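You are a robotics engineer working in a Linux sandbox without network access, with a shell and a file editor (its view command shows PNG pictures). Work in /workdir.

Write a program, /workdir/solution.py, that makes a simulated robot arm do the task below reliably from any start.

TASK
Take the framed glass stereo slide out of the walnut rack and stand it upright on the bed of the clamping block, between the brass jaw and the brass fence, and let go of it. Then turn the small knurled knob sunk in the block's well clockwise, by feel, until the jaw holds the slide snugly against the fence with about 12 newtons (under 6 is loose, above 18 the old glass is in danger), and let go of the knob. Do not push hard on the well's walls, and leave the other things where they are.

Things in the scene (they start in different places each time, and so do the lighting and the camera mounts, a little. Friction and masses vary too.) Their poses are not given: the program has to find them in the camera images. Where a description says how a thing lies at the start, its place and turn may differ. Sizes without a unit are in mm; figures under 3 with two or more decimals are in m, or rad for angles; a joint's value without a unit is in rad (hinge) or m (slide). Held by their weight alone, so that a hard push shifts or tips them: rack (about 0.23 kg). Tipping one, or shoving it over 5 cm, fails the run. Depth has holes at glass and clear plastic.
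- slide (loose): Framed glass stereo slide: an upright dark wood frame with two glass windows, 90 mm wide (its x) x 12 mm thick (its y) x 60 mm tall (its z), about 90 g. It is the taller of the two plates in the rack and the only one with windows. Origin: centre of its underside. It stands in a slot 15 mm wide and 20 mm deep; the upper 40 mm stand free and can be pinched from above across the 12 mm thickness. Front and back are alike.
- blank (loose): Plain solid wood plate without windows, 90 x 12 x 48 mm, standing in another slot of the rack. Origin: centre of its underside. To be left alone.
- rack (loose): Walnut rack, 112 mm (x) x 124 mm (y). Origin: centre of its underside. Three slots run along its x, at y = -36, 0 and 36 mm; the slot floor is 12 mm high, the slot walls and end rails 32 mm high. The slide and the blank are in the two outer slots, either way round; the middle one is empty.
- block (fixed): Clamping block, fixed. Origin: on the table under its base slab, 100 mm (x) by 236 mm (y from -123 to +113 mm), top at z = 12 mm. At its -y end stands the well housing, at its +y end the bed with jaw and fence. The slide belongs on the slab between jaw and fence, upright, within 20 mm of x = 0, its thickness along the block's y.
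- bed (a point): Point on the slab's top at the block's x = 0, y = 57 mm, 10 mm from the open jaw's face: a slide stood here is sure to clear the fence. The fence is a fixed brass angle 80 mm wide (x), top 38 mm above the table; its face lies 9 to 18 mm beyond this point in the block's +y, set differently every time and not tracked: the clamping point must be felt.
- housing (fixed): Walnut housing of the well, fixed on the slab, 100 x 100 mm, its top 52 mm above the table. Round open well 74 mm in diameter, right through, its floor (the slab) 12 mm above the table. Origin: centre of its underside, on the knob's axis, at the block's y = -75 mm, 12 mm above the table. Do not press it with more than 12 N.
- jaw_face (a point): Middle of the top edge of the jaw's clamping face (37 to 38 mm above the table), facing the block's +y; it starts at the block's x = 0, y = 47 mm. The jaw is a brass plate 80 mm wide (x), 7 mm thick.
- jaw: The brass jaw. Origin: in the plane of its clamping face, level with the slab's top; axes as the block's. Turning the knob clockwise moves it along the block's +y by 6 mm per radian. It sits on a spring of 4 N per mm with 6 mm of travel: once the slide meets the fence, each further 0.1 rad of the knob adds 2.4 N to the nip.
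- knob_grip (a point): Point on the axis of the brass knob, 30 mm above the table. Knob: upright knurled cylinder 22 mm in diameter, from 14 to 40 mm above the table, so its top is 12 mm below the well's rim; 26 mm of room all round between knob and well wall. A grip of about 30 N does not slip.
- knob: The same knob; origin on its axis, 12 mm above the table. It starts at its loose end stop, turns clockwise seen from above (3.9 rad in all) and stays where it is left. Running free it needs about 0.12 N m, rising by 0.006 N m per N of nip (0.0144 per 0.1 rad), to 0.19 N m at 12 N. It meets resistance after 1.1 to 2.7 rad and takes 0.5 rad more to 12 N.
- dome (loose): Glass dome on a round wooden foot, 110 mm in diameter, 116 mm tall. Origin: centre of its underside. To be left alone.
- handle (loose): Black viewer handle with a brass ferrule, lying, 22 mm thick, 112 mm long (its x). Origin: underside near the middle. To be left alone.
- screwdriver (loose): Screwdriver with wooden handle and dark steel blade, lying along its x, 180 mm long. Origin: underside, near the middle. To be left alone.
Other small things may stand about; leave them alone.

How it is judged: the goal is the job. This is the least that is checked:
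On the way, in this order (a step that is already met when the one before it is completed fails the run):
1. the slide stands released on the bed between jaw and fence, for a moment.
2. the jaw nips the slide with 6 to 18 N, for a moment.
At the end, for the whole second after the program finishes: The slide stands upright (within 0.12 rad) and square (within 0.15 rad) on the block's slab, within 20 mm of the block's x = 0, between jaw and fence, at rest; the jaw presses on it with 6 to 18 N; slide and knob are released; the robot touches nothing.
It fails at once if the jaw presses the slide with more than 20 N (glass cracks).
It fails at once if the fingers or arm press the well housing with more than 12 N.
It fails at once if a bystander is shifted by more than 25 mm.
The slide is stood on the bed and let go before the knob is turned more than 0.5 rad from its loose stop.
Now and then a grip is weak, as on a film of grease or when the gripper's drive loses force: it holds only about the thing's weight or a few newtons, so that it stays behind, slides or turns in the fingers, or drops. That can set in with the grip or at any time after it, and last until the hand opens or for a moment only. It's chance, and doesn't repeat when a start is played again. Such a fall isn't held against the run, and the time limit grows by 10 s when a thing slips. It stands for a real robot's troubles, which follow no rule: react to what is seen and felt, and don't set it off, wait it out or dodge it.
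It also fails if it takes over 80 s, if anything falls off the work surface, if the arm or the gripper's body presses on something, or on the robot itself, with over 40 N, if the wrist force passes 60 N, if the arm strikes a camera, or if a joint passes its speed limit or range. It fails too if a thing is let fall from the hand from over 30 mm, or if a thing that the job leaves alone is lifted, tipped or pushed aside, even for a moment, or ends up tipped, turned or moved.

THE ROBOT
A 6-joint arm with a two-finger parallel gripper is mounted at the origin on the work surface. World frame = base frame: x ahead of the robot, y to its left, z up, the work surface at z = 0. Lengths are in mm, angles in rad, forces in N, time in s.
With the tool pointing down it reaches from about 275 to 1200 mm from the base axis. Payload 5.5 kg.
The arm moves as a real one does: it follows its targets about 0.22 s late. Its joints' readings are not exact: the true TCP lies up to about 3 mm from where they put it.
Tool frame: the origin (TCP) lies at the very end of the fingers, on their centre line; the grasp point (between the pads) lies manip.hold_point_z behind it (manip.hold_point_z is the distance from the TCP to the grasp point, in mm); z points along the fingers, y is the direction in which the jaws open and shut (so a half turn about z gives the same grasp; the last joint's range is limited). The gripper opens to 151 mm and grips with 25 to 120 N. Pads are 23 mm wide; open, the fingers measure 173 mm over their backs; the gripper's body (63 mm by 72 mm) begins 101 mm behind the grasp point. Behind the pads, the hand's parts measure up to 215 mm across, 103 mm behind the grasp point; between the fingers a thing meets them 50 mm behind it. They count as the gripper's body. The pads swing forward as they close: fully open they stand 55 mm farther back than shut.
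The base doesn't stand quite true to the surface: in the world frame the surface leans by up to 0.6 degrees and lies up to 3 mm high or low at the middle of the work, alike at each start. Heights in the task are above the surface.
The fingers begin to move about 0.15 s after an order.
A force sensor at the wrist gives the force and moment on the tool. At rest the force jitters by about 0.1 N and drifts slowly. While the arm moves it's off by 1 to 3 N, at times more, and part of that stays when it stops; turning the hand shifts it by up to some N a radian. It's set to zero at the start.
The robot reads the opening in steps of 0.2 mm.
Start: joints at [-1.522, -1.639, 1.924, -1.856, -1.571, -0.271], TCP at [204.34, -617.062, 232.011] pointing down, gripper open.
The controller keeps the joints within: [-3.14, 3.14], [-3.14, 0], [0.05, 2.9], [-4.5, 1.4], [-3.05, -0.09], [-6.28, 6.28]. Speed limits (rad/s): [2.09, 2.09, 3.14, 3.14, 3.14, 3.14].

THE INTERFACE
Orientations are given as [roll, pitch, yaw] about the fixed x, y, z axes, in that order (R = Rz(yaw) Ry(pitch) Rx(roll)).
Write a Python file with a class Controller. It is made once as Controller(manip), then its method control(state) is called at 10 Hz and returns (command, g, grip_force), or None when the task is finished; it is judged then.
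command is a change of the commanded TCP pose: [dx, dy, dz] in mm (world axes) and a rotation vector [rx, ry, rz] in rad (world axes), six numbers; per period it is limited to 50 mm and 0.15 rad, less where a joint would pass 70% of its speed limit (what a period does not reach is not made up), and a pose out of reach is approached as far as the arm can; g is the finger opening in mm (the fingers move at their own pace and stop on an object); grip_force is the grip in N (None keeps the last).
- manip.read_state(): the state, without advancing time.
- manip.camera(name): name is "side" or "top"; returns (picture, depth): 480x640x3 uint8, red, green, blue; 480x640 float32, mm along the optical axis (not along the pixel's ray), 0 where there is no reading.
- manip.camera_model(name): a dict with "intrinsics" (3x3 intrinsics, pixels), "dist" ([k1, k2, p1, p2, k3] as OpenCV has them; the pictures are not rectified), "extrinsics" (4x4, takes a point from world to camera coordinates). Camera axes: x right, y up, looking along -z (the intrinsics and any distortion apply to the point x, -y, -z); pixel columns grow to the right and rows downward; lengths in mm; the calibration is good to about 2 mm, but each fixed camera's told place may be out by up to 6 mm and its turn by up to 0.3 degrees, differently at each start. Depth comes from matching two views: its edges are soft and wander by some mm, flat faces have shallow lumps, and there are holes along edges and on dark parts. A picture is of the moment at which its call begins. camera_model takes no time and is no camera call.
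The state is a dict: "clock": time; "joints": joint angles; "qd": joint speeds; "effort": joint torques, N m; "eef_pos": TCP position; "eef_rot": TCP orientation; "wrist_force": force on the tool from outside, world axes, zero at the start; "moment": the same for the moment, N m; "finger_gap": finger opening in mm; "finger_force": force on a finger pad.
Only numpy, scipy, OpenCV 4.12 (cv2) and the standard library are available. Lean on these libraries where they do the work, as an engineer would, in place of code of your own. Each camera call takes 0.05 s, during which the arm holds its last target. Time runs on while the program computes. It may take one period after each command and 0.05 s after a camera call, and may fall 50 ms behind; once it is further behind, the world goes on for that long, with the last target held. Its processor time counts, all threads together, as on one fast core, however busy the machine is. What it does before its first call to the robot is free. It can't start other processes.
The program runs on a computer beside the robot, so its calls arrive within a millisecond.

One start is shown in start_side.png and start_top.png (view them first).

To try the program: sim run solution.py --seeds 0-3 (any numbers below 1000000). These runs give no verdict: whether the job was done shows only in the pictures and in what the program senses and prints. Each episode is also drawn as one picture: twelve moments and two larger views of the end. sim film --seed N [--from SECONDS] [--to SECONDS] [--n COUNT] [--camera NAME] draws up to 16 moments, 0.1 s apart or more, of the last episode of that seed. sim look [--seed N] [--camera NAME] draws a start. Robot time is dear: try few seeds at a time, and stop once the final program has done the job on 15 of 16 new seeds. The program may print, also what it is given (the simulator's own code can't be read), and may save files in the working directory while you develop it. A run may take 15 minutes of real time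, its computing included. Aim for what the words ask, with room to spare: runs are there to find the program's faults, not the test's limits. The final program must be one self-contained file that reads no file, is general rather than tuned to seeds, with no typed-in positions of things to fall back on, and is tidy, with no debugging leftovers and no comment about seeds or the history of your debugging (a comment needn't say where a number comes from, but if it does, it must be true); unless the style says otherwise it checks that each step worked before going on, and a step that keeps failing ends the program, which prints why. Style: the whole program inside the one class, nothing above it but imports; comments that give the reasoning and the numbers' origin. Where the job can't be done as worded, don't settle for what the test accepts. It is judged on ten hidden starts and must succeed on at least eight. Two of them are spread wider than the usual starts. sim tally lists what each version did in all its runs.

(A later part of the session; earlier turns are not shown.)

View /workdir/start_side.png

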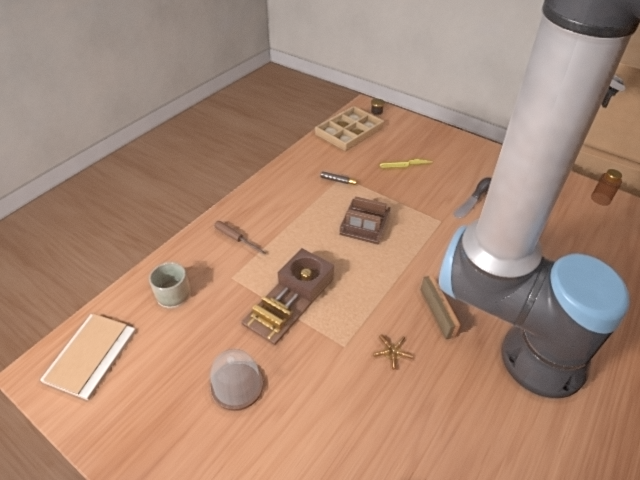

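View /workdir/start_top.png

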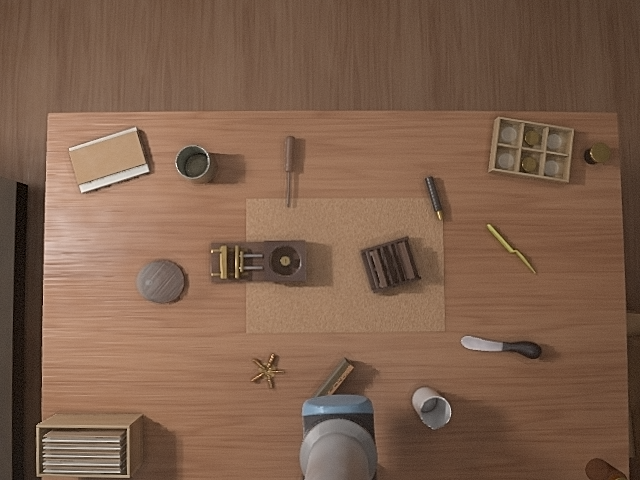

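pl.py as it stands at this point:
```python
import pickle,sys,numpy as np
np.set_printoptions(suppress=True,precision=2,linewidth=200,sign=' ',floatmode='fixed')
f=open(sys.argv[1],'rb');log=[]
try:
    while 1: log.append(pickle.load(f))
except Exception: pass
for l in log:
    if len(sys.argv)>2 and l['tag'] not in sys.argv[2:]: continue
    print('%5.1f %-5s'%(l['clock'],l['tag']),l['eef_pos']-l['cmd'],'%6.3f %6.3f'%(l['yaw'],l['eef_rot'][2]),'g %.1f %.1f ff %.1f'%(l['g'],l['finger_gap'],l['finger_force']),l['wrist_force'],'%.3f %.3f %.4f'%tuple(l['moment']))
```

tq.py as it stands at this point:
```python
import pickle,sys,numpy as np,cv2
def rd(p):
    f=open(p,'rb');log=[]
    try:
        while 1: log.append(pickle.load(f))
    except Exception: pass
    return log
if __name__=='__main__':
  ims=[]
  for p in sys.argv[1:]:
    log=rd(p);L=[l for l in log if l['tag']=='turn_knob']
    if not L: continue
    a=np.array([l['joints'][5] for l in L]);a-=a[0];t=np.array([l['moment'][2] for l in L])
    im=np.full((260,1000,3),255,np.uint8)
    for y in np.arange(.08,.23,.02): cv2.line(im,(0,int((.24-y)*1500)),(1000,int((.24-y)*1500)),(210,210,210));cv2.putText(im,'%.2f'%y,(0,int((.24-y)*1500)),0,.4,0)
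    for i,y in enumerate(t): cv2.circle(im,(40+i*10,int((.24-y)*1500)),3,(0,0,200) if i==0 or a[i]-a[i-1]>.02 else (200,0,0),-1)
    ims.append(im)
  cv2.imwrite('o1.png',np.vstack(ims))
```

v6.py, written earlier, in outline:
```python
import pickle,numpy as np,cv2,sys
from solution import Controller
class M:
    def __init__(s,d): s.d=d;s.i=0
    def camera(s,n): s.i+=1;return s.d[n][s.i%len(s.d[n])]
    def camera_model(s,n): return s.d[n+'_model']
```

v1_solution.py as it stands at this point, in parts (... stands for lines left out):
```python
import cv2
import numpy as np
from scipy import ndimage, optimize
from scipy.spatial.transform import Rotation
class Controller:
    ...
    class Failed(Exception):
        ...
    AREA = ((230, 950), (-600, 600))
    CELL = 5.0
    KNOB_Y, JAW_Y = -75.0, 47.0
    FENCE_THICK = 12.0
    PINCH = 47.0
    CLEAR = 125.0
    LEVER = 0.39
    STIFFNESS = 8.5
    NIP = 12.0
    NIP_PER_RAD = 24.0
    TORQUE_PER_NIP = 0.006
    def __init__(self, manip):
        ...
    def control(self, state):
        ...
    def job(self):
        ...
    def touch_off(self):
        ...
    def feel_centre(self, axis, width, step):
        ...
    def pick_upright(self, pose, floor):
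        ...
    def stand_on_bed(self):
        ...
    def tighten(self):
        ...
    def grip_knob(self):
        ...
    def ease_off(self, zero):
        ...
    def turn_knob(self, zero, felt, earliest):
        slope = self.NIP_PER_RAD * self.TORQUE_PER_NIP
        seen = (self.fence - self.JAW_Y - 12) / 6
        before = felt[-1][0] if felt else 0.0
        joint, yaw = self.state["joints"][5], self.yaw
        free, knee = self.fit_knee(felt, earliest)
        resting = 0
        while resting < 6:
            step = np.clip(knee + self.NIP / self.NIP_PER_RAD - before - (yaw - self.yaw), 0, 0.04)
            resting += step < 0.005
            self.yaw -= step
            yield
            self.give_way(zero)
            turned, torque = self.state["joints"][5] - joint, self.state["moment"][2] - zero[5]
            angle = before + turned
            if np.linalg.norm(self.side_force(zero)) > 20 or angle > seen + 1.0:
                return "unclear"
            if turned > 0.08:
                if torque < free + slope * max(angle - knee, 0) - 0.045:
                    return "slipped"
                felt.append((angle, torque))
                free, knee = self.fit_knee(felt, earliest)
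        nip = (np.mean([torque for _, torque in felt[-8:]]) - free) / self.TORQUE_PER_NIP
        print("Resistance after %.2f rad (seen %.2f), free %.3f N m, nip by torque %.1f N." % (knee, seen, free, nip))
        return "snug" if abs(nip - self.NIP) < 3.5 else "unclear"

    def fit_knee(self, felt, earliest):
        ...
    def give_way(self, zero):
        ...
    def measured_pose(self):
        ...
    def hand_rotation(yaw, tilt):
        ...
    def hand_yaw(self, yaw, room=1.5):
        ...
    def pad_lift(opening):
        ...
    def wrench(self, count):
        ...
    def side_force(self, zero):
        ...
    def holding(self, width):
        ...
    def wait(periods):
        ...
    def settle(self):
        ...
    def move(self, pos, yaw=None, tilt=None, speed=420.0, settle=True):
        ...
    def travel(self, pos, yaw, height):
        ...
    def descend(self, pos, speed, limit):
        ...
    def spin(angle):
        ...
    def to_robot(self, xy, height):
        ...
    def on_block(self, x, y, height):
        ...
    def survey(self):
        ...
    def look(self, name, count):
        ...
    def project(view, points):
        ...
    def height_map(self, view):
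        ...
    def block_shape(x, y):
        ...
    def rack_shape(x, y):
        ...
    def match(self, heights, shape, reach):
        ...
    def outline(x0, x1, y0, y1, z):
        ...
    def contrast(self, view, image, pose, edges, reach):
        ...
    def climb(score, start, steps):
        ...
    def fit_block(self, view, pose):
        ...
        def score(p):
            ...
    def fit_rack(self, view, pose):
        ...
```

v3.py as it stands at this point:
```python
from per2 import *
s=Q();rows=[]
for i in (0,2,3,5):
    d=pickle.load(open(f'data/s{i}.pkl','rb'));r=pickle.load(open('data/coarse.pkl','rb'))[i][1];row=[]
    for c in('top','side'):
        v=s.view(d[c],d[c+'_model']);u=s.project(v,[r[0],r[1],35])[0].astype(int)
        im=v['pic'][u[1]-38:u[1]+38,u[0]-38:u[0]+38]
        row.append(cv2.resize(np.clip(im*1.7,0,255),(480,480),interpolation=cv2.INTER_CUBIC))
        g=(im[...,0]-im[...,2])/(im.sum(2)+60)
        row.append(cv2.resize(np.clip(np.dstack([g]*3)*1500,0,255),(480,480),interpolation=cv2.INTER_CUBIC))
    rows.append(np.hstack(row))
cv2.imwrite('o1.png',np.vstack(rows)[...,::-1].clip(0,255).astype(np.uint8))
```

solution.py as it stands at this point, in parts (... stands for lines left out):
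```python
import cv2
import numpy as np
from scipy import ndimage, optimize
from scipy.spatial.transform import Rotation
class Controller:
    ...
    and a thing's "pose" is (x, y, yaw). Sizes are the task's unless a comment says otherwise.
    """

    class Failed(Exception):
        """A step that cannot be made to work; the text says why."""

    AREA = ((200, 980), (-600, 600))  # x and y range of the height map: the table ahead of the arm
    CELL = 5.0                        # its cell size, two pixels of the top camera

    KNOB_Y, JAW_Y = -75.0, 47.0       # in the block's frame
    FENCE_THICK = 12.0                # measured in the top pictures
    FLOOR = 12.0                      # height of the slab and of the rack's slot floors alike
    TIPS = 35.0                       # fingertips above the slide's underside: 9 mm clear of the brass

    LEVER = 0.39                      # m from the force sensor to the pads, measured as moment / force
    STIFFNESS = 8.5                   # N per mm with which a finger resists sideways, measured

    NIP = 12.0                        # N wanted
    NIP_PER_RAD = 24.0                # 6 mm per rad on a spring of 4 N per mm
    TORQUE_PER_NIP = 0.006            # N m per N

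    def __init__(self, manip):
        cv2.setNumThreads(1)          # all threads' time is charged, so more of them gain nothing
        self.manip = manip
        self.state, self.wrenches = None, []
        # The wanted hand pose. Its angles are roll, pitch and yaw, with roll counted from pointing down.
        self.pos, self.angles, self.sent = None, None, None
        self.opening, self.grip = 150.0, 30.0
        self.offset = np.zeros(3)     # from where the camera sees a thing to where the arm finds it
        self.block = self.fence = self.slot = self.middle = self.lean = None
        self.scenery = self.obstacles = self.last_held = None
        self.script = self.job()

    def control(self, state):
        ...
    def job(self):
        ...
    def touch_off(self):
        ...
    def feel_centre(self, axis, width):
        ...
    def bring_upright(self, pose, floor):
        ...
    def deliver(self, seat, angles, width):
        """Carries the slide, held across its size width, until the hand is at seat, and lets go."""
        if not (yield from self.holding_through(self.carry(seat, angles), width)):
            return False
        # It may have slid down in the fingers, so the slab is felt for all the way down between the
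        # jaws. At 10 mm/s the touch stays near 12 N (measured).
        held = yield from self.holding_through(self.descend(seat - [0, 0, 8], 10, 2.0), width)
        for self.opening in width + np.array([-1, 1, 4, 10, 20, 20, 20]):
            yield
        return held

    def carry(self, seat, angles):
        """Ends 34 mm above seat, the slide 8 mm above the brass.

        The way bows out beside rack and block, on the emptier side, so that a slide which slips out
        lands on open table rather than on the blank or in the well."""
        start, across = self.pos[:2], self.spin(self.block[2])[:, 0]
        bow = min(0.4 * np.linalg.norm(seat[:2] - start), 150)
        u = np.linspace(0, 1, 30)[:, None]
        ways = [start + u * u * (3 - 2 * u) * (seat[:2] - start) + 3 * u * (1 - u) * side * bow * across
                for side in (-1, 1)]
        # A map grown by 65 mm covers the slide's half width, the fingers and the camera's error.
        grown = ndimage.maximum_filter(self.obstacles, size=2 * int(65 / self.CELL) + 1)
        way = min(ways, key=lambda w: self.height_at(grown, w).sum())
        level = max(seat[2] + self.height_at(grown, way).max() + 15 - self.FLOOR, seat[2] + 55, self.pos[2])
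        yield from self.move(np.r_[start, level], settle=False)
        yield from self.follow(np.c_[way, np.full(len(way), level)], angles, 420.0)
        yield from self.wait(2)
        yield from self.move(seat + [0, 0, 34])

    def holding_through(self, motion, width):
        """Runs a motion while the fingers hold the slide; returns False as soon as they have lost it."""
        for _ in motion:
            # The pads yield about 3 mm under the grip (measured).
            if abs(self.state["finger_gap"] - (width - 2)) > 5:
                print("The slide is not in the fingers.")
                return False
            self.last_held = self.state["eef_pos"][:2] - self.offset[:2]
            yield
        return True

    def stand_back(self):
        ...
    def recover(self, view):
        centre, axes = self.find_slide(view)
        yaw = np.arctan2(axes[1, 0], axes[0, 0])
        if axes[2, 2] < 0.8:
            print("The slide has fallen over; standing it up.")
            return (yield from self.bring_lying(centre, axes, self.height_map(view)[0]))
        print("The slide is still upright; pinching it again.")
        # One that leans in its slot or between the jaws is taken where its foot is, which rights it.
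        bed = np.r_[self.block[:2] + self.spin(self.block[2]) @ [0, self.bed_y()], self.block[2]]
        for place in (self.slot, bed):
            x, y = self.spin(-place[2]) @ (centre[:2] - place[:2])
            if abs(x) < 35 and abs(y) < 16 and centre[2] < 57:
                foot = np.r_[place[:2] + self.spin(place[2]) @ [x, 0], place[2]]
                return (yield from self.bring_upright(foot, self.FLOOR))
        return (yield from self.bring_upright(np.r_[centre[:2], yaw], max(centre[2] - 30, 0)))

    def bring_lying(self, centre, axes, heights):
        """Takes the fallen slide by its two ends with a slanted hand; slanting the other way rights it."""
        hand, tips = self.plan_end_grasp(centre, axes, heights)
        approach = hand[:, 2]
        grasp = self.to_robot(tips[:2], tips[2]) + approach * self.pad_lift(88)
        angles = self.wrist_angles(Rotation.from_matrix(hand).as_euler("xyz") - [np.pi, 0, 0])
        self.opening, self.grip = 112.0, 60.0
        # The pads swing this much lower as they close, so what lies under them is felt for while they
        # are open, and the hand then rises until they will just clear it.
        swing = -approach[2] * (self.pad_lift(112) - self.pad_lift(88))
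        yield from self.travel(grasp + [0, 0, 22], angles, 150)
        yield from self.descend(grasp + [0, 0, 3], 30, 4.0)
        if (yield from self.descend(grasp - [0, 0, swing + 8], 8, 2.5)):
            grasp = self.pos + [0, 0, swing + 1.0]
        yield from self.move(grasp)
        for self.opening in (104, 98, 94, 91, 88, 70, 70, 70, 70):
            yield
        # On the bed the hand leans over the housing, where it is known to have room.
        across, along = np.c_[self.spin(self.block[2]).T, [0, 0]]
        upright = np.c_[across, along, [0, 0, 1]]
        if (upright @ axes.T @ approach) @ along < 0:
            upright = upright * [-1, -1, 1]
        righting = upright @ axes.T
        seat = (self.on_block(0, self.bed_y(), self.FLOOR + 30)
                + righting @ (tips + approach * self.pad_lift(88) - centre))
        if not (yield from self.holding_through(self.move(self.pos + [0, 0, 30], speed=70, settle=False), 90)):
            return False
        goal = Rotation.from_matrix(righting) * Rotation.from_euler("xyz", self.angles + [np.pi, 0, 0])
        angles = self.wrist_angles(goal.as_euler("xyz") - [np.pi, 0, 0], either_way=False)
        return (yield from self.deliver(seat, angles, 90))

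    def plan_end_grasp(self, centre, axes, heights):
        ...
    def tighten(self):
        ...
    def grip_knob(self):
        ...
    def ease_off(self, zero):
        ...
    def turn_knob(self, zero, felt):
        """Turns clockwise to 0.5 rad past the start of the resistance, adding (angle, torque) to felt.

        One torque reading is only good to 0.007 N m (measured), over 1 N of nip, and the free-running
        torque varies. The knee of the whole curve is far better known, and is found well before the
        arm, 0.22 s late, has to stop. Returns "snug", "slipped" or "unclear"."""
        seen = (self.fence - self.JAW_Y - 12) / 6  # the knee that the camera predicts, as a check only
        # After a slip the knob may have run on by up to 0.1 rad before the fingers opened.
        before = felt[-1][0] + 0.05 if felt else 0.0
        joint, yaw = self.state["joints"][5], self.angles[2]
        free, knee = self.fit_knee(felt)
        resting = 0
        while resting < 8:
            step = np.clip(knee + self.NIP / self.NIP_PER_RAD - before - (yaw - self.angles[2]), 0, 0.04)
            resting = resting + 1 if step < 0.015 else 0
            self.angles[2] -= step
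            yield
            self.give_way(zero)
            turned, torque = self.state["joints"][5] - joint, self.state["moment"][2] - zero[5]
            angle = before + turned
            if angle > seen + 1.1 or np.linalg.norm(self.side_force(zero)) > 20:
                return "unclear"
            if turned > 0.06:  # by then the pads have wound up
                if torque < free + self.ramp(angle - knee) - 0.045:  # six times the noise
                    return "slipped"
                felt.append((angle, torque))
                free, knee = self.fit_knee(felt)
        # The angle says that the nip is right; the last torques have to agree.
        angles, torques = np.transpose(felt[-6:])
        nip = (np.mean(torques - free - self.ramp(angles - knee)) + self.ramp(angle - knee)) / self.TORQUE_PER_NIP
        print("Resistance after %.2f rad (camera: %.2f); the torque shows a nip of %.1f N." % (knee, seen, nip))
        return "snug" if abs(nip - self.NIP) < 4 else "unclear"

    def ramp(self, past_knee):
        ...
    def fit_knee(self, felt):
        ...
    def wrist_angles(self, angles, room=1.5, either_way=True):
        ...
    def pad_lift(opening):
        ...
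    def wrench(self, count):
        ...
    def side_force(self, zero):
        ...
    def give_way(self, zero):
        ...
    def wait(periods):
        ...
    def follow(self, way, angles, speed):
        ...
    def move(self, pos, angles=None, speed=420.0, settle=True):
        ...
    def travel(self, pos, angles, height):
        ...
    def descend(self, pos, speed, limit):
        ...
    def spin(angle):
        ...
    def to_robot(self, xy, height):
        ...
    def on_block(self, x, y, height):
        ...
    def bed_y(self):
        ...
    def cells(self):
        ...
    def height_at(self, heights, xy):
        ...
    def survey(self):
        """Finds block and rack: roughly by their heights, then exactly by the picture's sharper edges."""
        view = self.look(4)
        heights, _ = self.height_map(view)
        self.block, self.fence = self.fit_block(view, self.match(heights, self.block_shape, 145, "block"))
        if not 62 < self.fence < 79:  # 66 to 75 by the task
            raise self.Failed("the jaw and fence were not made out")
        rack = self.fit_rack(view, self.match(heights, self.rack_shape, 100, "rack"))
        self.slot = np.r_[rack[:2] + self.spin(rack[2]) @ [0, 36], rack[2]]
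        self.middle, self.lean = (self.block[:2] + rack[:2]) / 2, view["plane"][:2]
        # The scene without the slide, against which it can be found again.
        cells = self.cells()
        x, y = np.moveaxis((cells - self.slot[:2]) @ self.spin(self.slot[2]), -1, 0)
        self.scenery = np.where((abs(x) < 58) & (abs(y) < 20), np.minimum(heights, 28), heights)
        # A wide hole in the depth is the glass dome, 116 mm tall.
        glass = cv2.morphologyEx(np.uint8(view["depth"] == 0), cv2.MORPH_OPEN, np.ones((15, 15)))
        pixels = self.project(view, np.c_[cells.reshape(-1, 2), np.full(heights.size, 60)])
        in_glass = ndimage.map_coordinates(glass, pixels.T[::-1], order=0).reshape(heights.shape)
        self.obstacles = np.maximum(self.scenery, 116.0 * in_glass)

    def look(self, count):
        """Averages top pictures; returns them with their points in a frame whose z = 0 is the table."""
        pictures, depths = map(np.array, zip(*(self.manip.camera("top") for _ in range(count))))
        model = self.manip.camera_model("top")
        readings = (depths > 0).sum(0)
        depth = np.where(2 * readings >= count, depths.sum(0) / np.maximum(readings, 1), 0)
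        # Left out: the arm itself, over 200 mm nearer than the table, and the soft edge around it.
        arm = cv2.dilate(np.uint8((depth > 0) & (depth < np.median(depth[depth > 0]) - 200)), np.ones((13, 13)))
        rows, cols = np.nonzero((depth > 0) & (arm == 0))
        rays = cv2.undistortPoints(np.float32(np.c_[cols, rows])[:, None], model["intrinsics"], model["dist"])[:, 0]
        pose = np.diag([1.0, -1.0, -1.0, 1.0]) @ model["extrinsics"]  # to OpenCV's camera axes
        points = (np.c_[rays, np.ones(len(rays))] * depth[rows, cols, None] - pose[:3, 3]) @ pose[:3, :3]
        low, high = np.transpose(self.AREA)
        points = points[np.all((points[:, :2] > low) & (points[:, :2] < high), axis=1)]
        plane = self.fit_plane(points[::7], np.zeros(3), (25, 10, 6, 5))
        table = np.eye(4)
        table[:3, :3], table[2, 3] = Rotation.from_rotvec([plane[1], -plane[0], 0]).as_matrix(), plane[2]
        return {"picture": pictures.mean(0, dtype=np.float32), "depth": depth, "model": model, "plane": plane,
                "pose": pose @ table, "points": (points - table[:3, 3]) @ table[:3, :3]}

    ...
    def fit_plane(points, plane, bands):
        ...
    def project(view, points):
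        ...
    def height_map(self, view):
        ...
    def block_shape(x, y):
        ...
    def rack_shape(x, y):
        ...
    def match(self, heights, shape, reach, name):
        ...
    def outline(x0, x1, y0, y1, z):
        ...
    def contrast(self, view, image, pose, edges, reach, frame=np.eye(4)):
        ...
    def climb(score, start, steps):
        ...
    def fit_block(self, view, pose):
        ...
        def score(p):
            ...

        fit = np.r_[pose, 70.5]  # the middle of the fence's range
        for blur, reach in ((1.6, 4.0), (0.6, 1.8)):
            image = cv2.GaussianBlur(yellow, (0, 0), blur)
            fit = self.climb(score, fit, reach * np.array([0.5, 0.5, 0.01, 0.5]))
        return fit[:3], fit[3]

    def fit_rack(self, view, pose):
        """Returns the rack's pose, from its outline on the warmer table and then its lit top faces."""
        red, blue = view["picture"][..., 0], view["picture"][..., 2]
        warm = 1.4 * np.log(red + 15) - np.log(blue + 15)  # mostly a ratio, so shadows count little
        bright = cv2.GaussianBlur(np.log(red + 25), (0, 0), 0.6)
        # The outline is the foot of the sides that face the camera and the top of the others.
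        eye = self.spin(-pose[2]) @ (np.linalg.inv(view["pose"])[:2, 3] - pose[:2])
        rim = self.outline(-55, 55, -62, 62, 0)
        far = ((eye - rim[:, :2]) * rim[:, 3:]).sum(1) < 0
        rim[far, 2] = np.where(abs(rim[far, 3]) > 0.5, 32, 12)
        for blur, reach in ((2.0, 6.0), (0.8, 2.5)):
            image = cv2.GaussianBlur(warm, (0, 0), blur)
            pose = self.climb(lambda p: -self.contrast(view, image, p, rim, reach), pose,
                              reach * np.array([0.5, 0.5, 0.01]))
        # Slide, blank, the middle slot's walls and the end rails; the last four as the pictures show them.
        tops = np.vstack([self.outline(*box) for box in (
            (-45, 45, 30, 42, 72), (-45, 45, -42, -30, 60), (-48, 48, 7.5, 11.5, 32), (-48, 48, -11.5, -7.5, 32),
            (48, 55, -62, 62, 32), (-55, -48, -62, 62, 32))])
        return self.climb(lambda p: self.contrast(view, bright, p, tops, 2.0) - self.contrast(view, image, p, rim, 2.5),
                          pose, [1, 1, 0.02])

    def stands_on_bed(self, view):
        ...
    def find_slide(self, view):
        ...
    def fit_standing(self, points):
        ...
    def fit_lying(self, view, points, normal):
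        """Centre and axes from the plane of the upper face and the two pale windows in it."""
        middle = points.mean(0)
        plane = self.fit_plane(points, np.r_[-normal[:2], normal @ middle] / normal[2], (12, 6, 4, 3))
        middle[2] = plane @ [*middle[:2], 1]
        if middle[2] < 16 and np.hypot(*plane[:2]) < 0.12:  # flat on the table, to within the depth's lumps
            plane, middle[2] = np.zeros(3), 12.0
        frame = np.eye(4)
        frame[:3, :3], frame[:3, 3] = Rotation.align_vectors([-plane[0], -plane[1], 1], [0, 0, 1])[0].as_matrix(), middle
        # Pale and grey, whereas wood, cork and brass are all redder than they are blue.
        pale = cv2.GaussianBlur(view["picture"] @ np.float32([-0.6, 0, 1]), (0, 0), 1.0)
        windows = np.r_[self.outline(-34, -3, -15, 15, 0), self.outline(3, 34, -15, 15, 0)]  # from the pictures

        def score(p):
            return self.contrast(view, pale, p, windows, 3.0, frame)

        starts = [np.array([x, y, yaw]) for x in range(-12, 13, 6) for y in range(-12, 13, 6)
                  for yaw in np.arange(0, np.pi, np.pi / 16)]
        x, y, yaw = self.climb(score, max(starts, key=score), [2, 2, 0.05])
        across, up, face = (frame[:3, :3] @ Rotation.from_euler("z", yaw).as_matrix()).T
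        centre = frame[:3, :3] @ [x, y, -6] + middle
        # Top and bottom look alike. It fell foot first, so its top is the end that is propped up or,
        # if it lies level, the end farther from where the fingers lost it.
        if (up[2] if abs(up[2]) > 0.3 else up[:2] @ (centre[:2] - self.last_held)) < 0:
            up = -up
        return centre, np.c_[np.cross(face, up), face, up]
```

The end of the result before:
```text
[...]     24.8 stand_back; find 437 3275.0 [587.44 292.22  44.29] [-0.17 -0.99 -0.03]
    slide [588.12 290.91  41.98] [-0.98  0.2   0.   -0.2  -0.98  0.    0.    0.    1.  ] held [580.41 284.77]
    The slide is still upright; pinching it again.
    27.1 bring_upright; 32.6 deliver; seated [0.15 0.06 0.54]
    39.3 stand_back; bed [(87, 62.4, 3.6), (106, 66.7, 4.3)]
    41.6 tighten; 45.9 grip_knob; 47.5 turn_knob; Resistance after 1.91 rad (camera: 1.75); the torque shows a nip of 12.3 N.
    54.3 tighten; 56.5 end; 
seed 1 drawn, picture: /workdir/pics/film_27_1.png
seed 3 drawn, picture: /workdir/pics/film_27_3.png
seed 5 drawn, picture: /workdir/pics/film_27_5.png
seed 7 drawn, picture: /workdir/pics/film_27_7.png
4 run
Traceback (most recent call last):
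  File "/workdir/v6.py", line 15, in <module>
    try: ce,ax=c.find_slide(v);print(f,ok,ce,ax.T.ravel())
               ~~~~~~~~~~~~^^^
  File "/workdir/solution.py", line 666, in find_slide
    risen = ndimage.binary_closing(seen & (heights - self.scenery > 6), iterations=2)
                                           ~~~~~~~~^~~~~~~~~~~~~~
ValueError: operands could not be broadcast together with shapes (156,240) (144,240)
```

```bash
cd /workdir; python3 v6.py data/log_f89908_[12].snap data/log_840c47_1.snap; python3 pl.py data/log_f89908.pkl bring_lying | sed -n '32,90p' | cut -c1-140; python3 - <<'E'
from tq import rd
import numpy as np
for n in('f89908','840c47','86b0ef','efe80b'):
    for l in rd(f'data/log_{n}.pkl'):
        if l['tag']=='bring_lying' and l['g']==104: print(n,l['eef_pos'].round(1),l['eef_rot'].round(2))
E
```

View /workdir/o2.png

```text
bed []
find 441 4000.0 [583.15 -78.12  11.79] [0.07 0.05 1.  ]
data/log_f89908_1.snap False [577.72 -74.41   6.  ] [ 0.98 -0.21  0.    0.    0.    1.   -0.21 -0.98  0.  ]
bed []
find 430 3975.0 [588.05 -76.43  11.34] [0.07 0.02 1.  ]
data/log_f89908_2.snap False [587.34 -75.37   6.  ] [ 0.98 -0.21  0.    0.    0.    1.   -0.21 -0.98  0.  ]
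bed []
find 412 3975.0 [ 594.89 -358.17    9.62] [-0.01  0.04  1.  ]
data/log_840c47_1.snap False [ 597.2  -351.36    6.  ] [ 1.   -0.01  0.    0.    0.    1.   -0.01 -1.   -0.  ]
 26.4 bring_lying [ 0.01 -0.02  9.34]  1.357  1.357 g 112.0 111.9 ff 0.0 [-0.36  0.27  0.01] -2.184 0.479 0.0142
 26.5 bring_lying [ 0.02 -0.01  7.41]  1.357  1.357 g 112.0 111.9 ff 0.0 [-0.57  0.17  0.08] -2.203 0.476 0.0037
 26.6 bring_lying [ 0.00  0.00  4.51]  1.357  1.357 g 112.0 111.9 ff 0.0 [-0.34  0.45  0.23] -2.203 0.473 0.0112
 26.7 bring_lying [-0.04  0.03  2.27]  1.357  1.357 g 112.0 111.9 ff 0.0 [-0.60  0.36  0.35] -2.217 0.472 0.0144
 26.8 bring_lying [-0.03  0.02  1.02]  1.357  1.357 g 112.0 111.9 ff 0.0 [-0.52  0.58  0.33] -2.201 0.480 0.0179
 26.9 bring_lying [-0.03  0.02  0.43]  1.357  1.357 g 112.0 111.9 ff 0.0 [-0.34  0.54  0.35] -2.197 0.470 0.0131
 27.0 bring_lying [-0.01  0.01  0.18]  1.357  1.357 g 112.0 111.9 ff 0.0 [-0.36  0.66  0.27] -2.190 0.470 0.0219
 27.1 bring_lying [-0.01  0.02  0.87]  1.357  1.357 g 112.0 111.9 ff 0.0 [-0.26  0.44  0.28] -2.197 0.493 0.0226
 27.2 bring_lying [-0.00 -0.01  1.60]  1.357  1.357 g 112.0 111.9 ff 0.0 [-0.24  0.41  0.34] -2.169 0.471 0.0319
 27.3 bring_lying [ 0.02 -0.01  2.11]  1.357  1.357 g 112.0 111.9 ff 0.0 [-0.27  0.42  0.28] -2.186 0.471 0.0137
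 27.4 bring_lying [ 0.00  0.00  2.34]  1.357  1.357 g 112.0 111.9 ff 0.0 [-0.40  0.57  0.20] -2.189 0.482 0.0143
 27.5 bring_lying [ 0.01 -0.00  2.45]  1.357  1.357 g 112.0 111.9 ff 0.0 [-0.31  0.51  0.35] -2.193 0.472 0.0253
 27.6 bring_lying [ 0.00 -0.00  2.49]  1.357  1.357 g 112.0 111.9 ff 0.0 [-0.30  0.49  0.24] -2.191 0.475 0.0275
 27.7 bring_lying [ 0.00  0.00  2.51]  1.357  1.357 g 112.0 111.9 ff 0.0 [-0.38  0.49  0.23] -2.183 0.476 0.0199
 27.8 bring_lying [ 0.00 -0.00  2.52]  1.357  1.357 g 112.0 111.9 ff 0.0 [-0.24  0.61  0.46] -2.193 0.470 0.0184
 27.9 bring_lying [-0.00  0.01  2.52]  1.357  1.357 g 112.0 111.9 ff 0.0 [-0.28  0.62  0.36] -2.185 0.483 0.0378
 28.0 bring_lying [ 0.00 -0.00  2.53]  1.357  1.357 g 112.0 111.9 ff 0.0 [-0.18  0.62  0.38] -2.190 0.465 0.0042
 28.1 bring_lying [-0.00  0.00  2.52]  1.357  1.357 g 112.0 111.9 ff 0.0 [-0.02  0.65  0.42] -2.190 0.473 0.0356
 28.2 bring_lying [ 0.00 -0.01  2.52]  1.357  1.357 g 112.0 111.9 ff 0.0 [-0.09  0.45  0.20] -2.215 0.486 0.0146
 28.3 bring_lying [ 0.00 -0.00  2.53]  1.357  1.357 g 112.0 111.9 ff 0.0 [-0.00  0.29  0.20] -2.187 0.467 0.0191
 28.4 bring_lying [ 0.01 -0.01  2.54]  1.357  1.357 g 112.0 111.9 ff 0.0 [-0.37  0.22  0.15] -2.209 0.474 0.0187
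 28.5 bring_lying [ 0.00  0.00  2.52]  1.357  1.357 g 112.0 111.9 ff 0.0 [-0.24  0.42  0.52] -2.200 0.460 0.0215
 28.6 bring_lying [-0.01  0.01  2.52]  1.357  1.357 g 112.0 111.9 ff 0.0 [-0.41  0.37  0.25] -2.197 0.472 0.0155
 28.7 bring_lying [-0.00  0.00  2.53]  1.357  1.357 g 112.0 111.9 ff 0.0 [-0.45  0.55  0.25] -2.200 0.466 0.0301
 28.8 bring_lying [ 0.00 -0.01  2.53]  1.357  1.357 g 112.0 111.9 ff 0.0 [-0.25  0.60  0.25] -2.197 0.471 0.0133
 28.9 bring_lying [ 0.00  0.00  2.53]  1.357  1.357 g 112.0 111.9 ff 0.0 [-0.30  0.57  0.30] -2.207 0.479 0.0217
 29.0 bring_lying [-0.00  0.01  2.53]  1.357  1.357 g 112.0 111.9 ff 0.0 [-0.08  0.53  0.48] -2.202 0.480 0.0194
 29.1 bring_lying [ 0.00  0.00 -1.00]  1.357  1.357 g 112.0 111.9 ff 2.1 [-0.81  0.42  4.36] -1.160 0.659 0.1862
 29.2 bring_lying [ 0.11 -0.02 -0.57]  1.357  1.357 g 112.0 111.9 ff 8.6 [-4.75 -0.89 17.23] 1.901 1.800 1.2337
 29.3 bring_lying [ 0.04 -0.01 -0.26]  1.357  1.357 g 112.0 111.9 ff 2.9 [-2.33  0.59  6.10] -0.609 1.017 0.5290
 29.4 bring_lying [ 0.04 -0.02 -0.06]  1.357  1.357 g 112.0 111.9 ff 1.0 [-0.76  0.75  2.35] -1.613 0.621 0.1444
 29.5 bring_lying [ 0.03 -0.01 -0.87]  1.357  1.357 g 112.0 111.9 ff 0.8 [-0.48  0.55  1.84] -1.790 0.557 0.1113
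 29.6 bring_lying [ 0.03 -0.01 -2.59]  1.357  1.357 g 112.0 111.9 ff 0.6 [-0.37  0.45  1.48] -1.904 0.541 0.0747
 29.7 bring_lying [-0.04  0.04 -4.90]  1.357  1.357 g 112.0 111.9 ff 0.0 [-0.35  0.70  0.11] -2.203 0.496 0.0293
 29.8 bring_lying [-0.03  0.02 -5.73]  1.357  1.357 g 112.0 111.9 ff 0.0 [-0.36  0.52  0.11] -2.221 0.480 0.0138
 29.9 bring_lying [-0.02  0.02 -4.95]  1.357  1.357 g 112.0 111.9 ff 0.0 [-0.22  0.44  0.07] -2.200 0.478 0.0222
 30.0 bring_lying [ 0.00 -0.01 -3.10]  1.357  1.357 g 112.0 111.9 ff 0.0 [-0.25  0.52  0.24] -2.194 0.474 0.0208
 30.1 bring_lying [ 0.02 -0.02 -1.60]  1.357  1.357 g 112.0 111.9 ff 0.0 [-0.30  0.65  0.16] -2.182 0.463 0.0330
 30.2 bring_lying [ 0.03 -0.03 -0.72]  1.357  1.357 g 104.0 111.9 ff 0.0 [-0.35  0.70  0.22] -2.192 0.476 0.0167
 30.3 bring_lying [ 0.02 -0.02 -0.31]  1.357  1.357 g 98.0 111.9 ff 0.0 [-0.36  0.58  0.19] -2.196 0.479 0.0209
 30.4 bring_lying [ 0.01 -0.03 -0.13]  1.357  1.357 g 94.0 105.6 ff 0.0 [-0.04  0.83 -0.12] -2.196 0.462 0.0136
 30.5 bring_lying [-0.00  0.01 -0.05]  1.357  1.357 g 91.0 98.7 ff 0.0 [-0.19  0.88 -0.06] -2.213 0.478 0.0311
 30.6 bring_lying [ 0.01  0.00 -0.02]  1.357  1.357 g 88.0 94.3 ff 0.0 [-0.11  0.70  0.11] -2.205 0.477 0.0277
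 30.7 bring_lying [ 0.03 -0.01  0.01]  1.357  1.357 g 70.0 91.2 ff 0.0 [-0.33  0.79  0.04] -2.207 0.490 0.0226
 30.8 bring_lying [ 0.23 -0.09  0.25]  1.357  1.357 g 70.0 88.7 ff 31.9 [-2.59 -0.04 10.48] 0.287 0.672 0.6643
 30.9 bring_lying [ 0.46 -0.21  0.56]  1.357  1.357 g 70.0 87.6 ff 66.7 [-3.78 -0.18 16.07] 1.789 0.773 0.9186
 31.0 bring_lying [ 0.34 -0.20  0.34]  1.357  1.357 g 70.0 87.4 ff 72.1 [-0.01 -0.30  6.27] -0.808 0.180 -0.1197
 31.1 bring_lying [ 0.03 -0.05 -1.96]  1.357  1.357 g 70.0 89.9 ff 6.1 [-0.02  0.56  0.35] -2.168 0.399 -0.0578
 31.2 bring_lying [ 0.01 -0.01 -5.92]  1.357  1.357 g 70.0 89.9 ff 5.0 [-0.24  0.59 -0.31] -2.305 0.484 -0.0170
 31.3 bring_lying [ -0.05   0.04 -11.14]  1.357  1.357 g 70.0 89.9 ff 4.7 [-0.30  0.56 -0.59] -2.313 0.483 -0.0150
 31.4 bring_lying [ -0.05   0.05 -14.98]  1.357  1.357 g 70.0 89.9 ff 3.6 [-0.30  0.42  0.21] -2.307 0.476 -0.0110
 31.5 bring_lying [ -0.07   0.05 -17.17]  1.357  1.357 g 70.0 89.5 ff 3.9 [-0.37  0.81 -0.64] -2.283 0.540 0.0621
 33.7 bring_lying [-6.87  0.81  2.86]  1.357  1.357 g 112.0 70.1 ff 0.0 [-0.36  0.93 -0.01] 0.011 0.037 0.0102
 34.2 bring_lying [-21.96   2.38   9.33]  1.357  1.357 g 112.0 70.1 ff 0.0 [-0.77  1.19  0.11] 0.071 0.105 0.0118
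 34.3 bring_lying [-41.20   4.56  17.57]  1.358  1.357 g 112.0 76.4 ff 0.0 [-1.67  1.39  1.01] 0.103 0.201 0.0086
 34.4 bring_lying [-62.77   7.12  26.73]  1.358  1.358 g 112.0 92.4 ff 0.0 [-1.86  1.12  0.95] 0.059 0.238 0.0191
 34.5 bring_lying [-85.37   9.94  36.30]  1.359  1.359 g 112.0 108.3 ff 0.0 [-1.22  2.06  1.33] -0.067 0.281 0.0259
 34.6 bring_lying [-100.98   12.14   42.95]  1.359  1.360 g 112.0 111.9 ff 0.0 [-1.74  1.22  1.60] -0.242 0.307 0.0420
 34.7 bring_lying [-109.60   13.66   46.79]  1.360  1.361 g 112.0 111.9 ff 0.0 [-1.15  0.83  1.17] -0.572 0.267 0.0469
f89908 [588.3 -63.8  -4.4] [ 3.14 -0.79  1.36]
f89908 [597.9 -64.7  -4.5] [ 3.14 -0.79  1.36]
840c47 [ 598.7 -332.1   -8. ] [-3.14  0.79 -1.58]
86b0ef [669.5  86.8  -5.9] [-3.14  0.79 -0.95]
efe80b [6.592e+02 1.794e+02 1.000e-01] [-3.14  0.79 -1.15]
```

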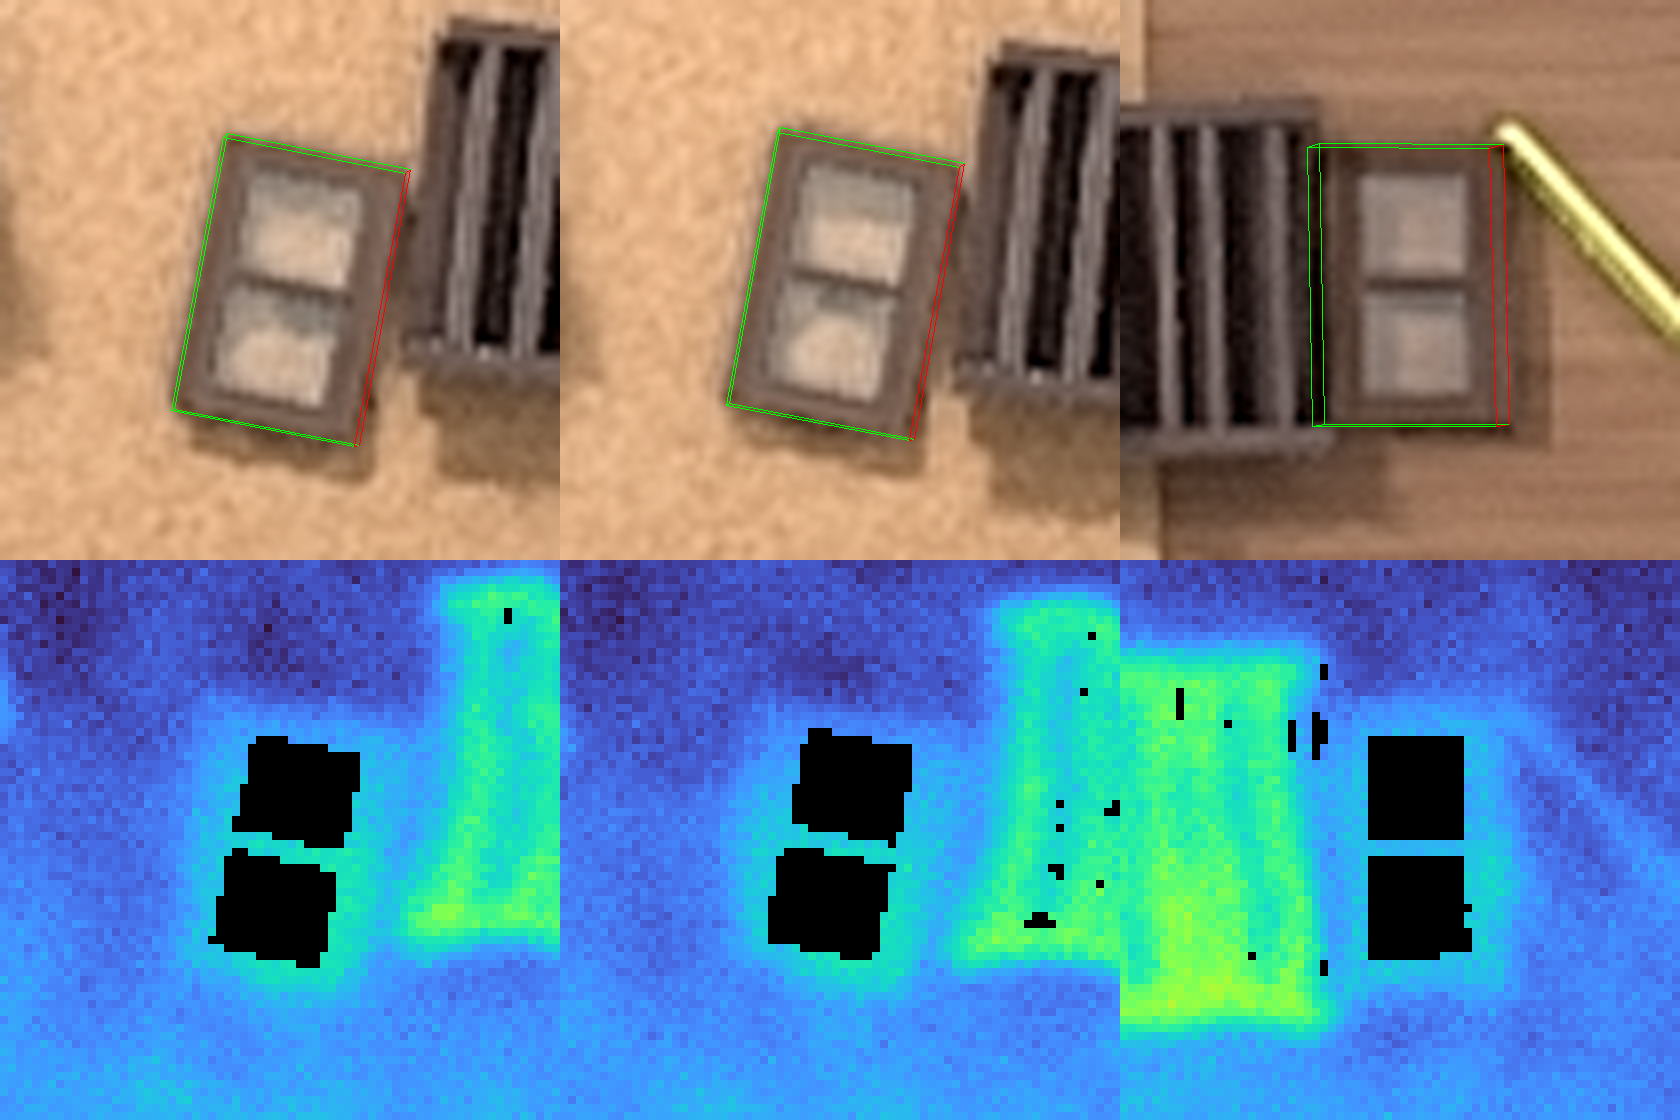

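```bash
cd /workdir; python3 - <<'E'
t=open('solution.py').read()
def sub(a,b,new):
    global t
    i=t.index(a);j=t.index(b,i);t=t[:i]+new+t[j:]
def rep(a,b):
    global t
    assert t.count(a)==1,a;t=t.replace(a,b)
rep('''        rack = self.fit_rack(view, self.match(heights, self.rack_shape, 100, "rack"))
''','''        rack = self.fit_rack(view, self.face_slide(view, self.match(heights, self.rack_shape, 100, "rack")))
''')
rep('''    def fit_rack(self''','''    def face_slide(self, view, rack):
        """Returns the rack's pose with +y towards the slide: the taller plate, and the one with glass.

        Either sign is worth about 1 in the vote, and is enough by itself if the other is hidden."""
        x, y = ((view["points"][:, :2] - rack[:2]) @ self.spin(rack[2])).T
        depth, model = self.manip.camera("side")[1], self.manip.camera_model("side")
        side_view = {"model": model, "pose": self.OPENCV_AXES @ model["extrinsics"]}
        along, up = np.mgrid[-30:31:3, 36:55:3].reshape(2, -1)  # the windows, above the slot's walls
        vote = 0.0
        for side in (-1, 1):
            height = np.percentile(view["points"][(abs(x) < 35) & (abs(y - 36 * side) < 12), 2], 85)
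            windows = np.c_[np.c_[along, np.full(len(along), 36 * side)] @ self.spin(rack[2]).T + rack[:2], up]
            holes = ndimage.map_coordinates(depth, self.project(side_view, windows).T[::-1], order=0) == 0
            print("plate", side, round(height, 1), round(holes.mean(), 2))
            vote += side * (height / 12 + holes.mean() / 0.6)
        if abs(vote) < 0.3:
            raise self.Failed("the slide cannot be told from the blank")
        return rack + [0, 0, np.pi * (vote < 0)]

    def fit_rack(self''')
rep('''np.diag([1.0, -1.0, -1.0, 1.0]) @ model["extrinsics"]  # to OpenCV's camera axes''','''self.OPENCV_AXES @ model["extrinsics"]''')
rep('''two pixels of the top camera
''','''two pixels of the top camera
    OPENCV_AXES = np.diag([1.0, -1.0, -1.0, 1.0])  # the told camera axes have y up and look along -z
''')
rep('''    TORQUE_PER_NIP = 0.006            # N m per N
''','''    TORQUE_PER_NIP = 0.006            # N m per N
    FOLLOW = 0.94                     # knob's turn per hand's turn, as the pads creep; measured on the ramp
''')
rep("before - (yaw - self.angles[2]), 0, 0.04)","before - self.FOLLOW * (yaw - self.angles[2]), 0, 0.04)")
rep("""            step = np.clip(knee + self.NIP / self.NIP_PER_RAD - before - self.FOLLOW * (yaw - self.angles[2]), 0, 0.04)
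""","""            ordered = before + self.FOLLOW * (yaw - self.angles[2])
            step = np.clip(knee + self.NIP / self.NIP_PER_RAD - ordered, 0, 0.04)
""")
rep("angle = before + turned","angle = before + self.FOLLOW * turned")
rep("angle > seen + 1.1","angle > seen + 1.0")
rep("swing + 8]","swing + 11]")
rep("seat - [0, 0, 8]","seat - [0, 0, 10]")
rep('''            self.last_held = self.state["eef_pos"][:2] - self.offset[:2]
''','''            self.trail = self.trail[-6:] + [self.state["eef_pos"][:2] - self.offset[:2]]
''')
rep("        self.scenery = self.obstacles = self.last_held = None\n","        self.scenery = self.obstacles = None\n        self.trail = []               # where the slide was in the last 0.6 s of being held\n")
sub("        # Top and bottom look alike","            up = -up",'''        # Top and bottom look alike. It fell foot first, so its top is the end that is propped up or,
        # if it lies level, the end farther from where it came from.
        came_from = self.trail[0] if self.trail else self.slot[:2]
        if (up[2] if abs(up[2]) > 0.3 else up[:2] @ (centre[:2] - came_from)) < 0:
''')
open('solution.py','w').write(t)
E
sed -i "s/'last_held'/'trail'/; s/self.last_held/self.trail[:1]/" wrap.txt
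python3 - <<'E'
from v6 import *
for i in range(8):
    d=pickle.load(open(f'data/s{i}.pkl','rb'));c=Controller(M(d));c.survey();print(i,c.slot.round(2),(c.obstacles==116).sum()*25)
cv2.imwrite('o1.png',cv2.resize(cv2.applyColorMap(np.clip(c.obstacles[::-1,::-1]*2+10,0,255).astype(np.uint8),cv2.COLORMAP_TURBO),None,fx=4,fy=4,interpolation=0))
E
```

View /workdir/o1.png

```text
plate -1 55.2 0.01
plate 1 68.9 0.44
0 [ 516.22 -277.19    2.82] 8025
plate -1 53.7 0.0
plate 1 64.8 0.71
1 [ 6.0254e+02 -1.4185e+02 -1.4000e-01] 7850
plate -1 53.7 0.05
plate 1 61.9 0.5
2 [ 5.5185e+02 -1.0078e+02  2.3000e-01] 7675
plate -1 51.4 0.0
plate 1 64.6 0.64
3 [ 589.09 -211.4    -2.51] 8250
plate -1 54.5 0.14
plate 1 65.4 0.35
4 [ 5.9732e+02 -2.4169e+02 -1.8000e-01] 7850
plate -1 53.4 0.06
plate 1 67.5 0.26
5 [ 598.71 -291.33   -3.14] 7750
plate -1 51.1 0.35
plate 1 65.4 0.41
6 [ 577.63 -333.95    3.  ] 8125
plate -1 53.7 0.01
plate 1 64.7 0.48
7 [ 527.39 -186.03   -2.85] 7900
```

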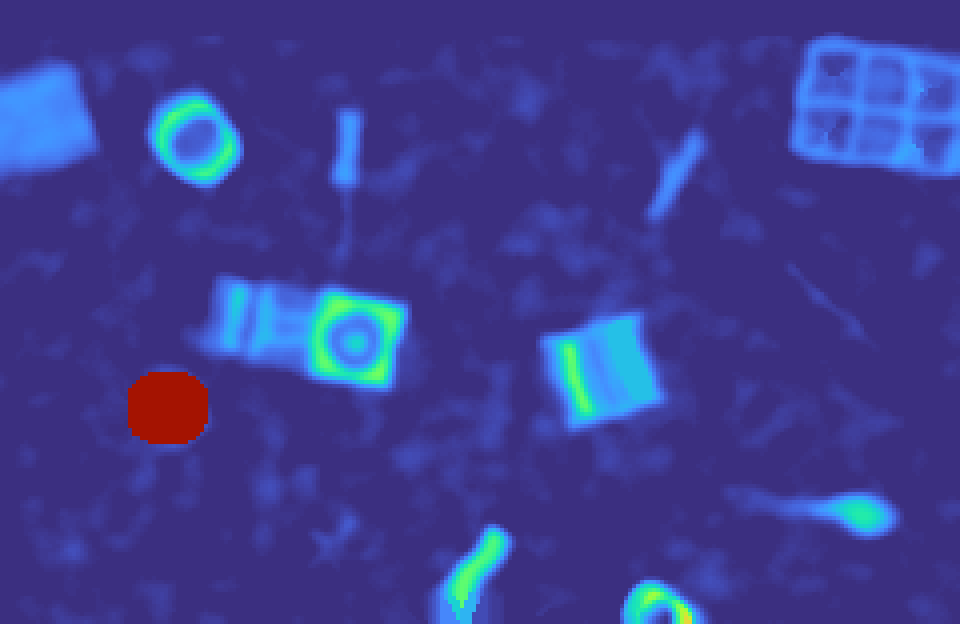

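```bash
cd /workdir; python3 - <<'E'
import re
t=open('solution.py').read()
def rep(a,b):
    global t
    assert t.count(a)==1,a;t=t.replace(a,b)
t=re.sub(r'\n *print\("(bed|find|plate)".*','',t)
rep("holes.mean() / 0.6","holes.mean()")
rep("Either sign is worth about 1 in the vote, and is enough by itself if the other is hidden.","The 12 mm of height count 1 in the vote. The glass, seen from the side as holes in the depth,\n        counts about half as much, since edges make holes too.")
rep("""        level = max(seat[2] + self.height_at(grown, way).max() + 15 - self.FLOOR, seat[2] + 55, self.pos[2])
""","""        # 35 mm over the tallest thing: it may slide down 25 mm, and depth reads thin things low.
        level = max(seat[2] - self.FLOOR + self.height_at(grown, way).max() + 35, seat[2] + 55, self.pos[2])
""")
open('solution.py','w').write(t)
E
cat >> wrap.txt <<'E'
    def turn_knob(self,zero,felt):
        r=yield from _C.turn_knob(self,zero,felt)
        if self.cfg.pop('unclear%d'%round(self.block[1]),0): return 'unclear'
        return r
E
echo '{"173":["deliver",0.1,0.3,12.2],"144":["deliver",0.5,0.3,12.2],"69":["deliver",2.0,0.3,12.2],"26":["grip_knob",1.5,1.0,22.1],"unclear26":1}' > cfg.json
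cat solution.py wrap.txt > dev.py; sim run dev.py --seeds 0,2,4,6
```

```text
seed 0: ran (57.04 s, 1.29 s of it while the program computed)
  peaks (forces smoothed over 0.04 s; joint_speed as a share of its limit): {'wrist_N': 27.39, 'joint_speed': 0.47}
  printed:
    data/log_063d82
    0.0 job; 1.5 touch_off; block [546.7  172.85  -0.34] 74.0 slot [ 516.22 -277.19    2.82] off [-4.74 -0.55  0.  ]
    14.2 bring_upright; 20.0 deliver; The slide is not in the fingers.
    seated [ -47.18 -507.92   71.23]
    20.7 stand_back; slide [ 516.78 -275.05   45.95] [-0.94  0.34  0.   -0.34 -0.94  0.    0.    0.    1.  ] held [array([ 516.2 , -277.19])]
    The slide is still upright; pinching it again.
    23.3 bring_upright; 28.4 deliver; seated [ 0.48  0.09 -0.09]
    36.7 stand_back; 38.9 tighten; 43.1 grip_knob; 44.7 turn_knob; Resistance after 2.45 rad (camera: 2.50); the torque shows a nip of 12.2 N.
    53.4 tighten; 55.7 end; 
seed 2: ran (55.23 s, 1.28 s of it while the program computed)
  peaks (forces smoothed over 0.04 s; joint_speed as a share of its limit): {'wrist_N': 24.78, 'joint_speed': 0.46}
  printed:
    data/log_365c29
    0.0 job; 1.5 touch_off; block [560.47 143.86  -0.29] 71.1 slot [ 551.85 -100.78    0.23] off [-3.83  2.15  0.  ]
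    14.2 bring_upright; 19.6 deliver; The slide is not in the fingers.
    seated [  38.48 -270.62   74.41]
    20.7 stand_back; slide [ 555.06 -100.25   39.97] [-0.97 -0.23 -0.    0.23 -0.97  0.    0.   -0.    1.  ] held [array([ 551.78, -100.81])]
    The slide is still upright; pinching it again.
    23.3 bring_upright; 28.5 deliver; seated [0.39 0.03 2.82]
    36.0 stand_back; 38.2 tighten; 42.4 grip_knob; 44.0 turn_knob; Resistance after 2.07 rad (camera: 2.02); the torque shows a nip of 11.3 N.
    51.6 tighten; 53.9 end; 
seed 4: ran (49.36 s, 1.16 s of it while the program computed)
  peaks (forces smoothed over 0.04 s; joint_speed as a share of its limit): {'wrist_N': 13.32, 'joint_speed': 0.42}
  printed:
    data/log_9f5726
    0.0 job; 1.5 touch_off; block [559.7   26.18  -0.3 ] 70.8 slot [ 597.32 -241.68   -0.18] off [ 2.9  -2.76  0.  ]
    13.9 bring_upright; 19.3 deliver; seated [-0.09  0.01  0.29]
    27.0 stand_back; 29.1 tighten; 33.4 grip_knob; 35.0 turn_knob; 35.4 tighten; The knob is not snug yet (unclear); taking a new grip.
    36.4 grip_knob; 38.0 ease_off; 38.7 turn_knob; Resistance after 1.91 rad (camera: 1.96); the torque shows a nip of 11.3 N.
    45.8 tighten; 48.1 end; 
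seed 6: ran (60.48 s, 1.43 s of it while the program computed)
  peaks (forces smoothed over 0.04 s; joint_speed as a share of its limit): {'wrist_N': 31.55, 'joint_speed': 0.43}
  printed:
    data/log_130cb8
    0.0 job; 1.5 touch_off; block [623.12  68.62  -0.09] 66.9 slot [ 577.63 -333.95    3.  ] off [2.83 1.85 0.  ]
    14.1 bring_upright; 19.8 deliver; The slide is not in the fingers.
    seated [-2.9  -1.03 74.17]
    22.4 stand_back; slide [607.22 218.31   6.  ] [-1.    0.09  0.    0.    0.    1.    0.09  1.    0.  ] held [array([522.51,  15.17])]
    The slide has fallen over; standing it up.
    25.0 bring_lying; 34.4 deliver; seated [ 0.25  0.12 -2.23]
    42.6 stand_back; 44.9 tighten; 49.9 grip_knob; 51.5 turn_knob; Resistance after 1.28 rad (camera: 1.32); the torque shows a nip of 11.0 N.
    57.0 tighten; 59.2 end; 
seed 0 drawn, picture: /workdir/pics/film_31_0.png
seed 2 drawn, picture: /workdir/pics/film_31_2.png
seed 4 drawn, picture: /workdir/pics/film_31_4.png
seed 6 drawn, picture: /workdir/pics/film_31_6.png
4 run
```

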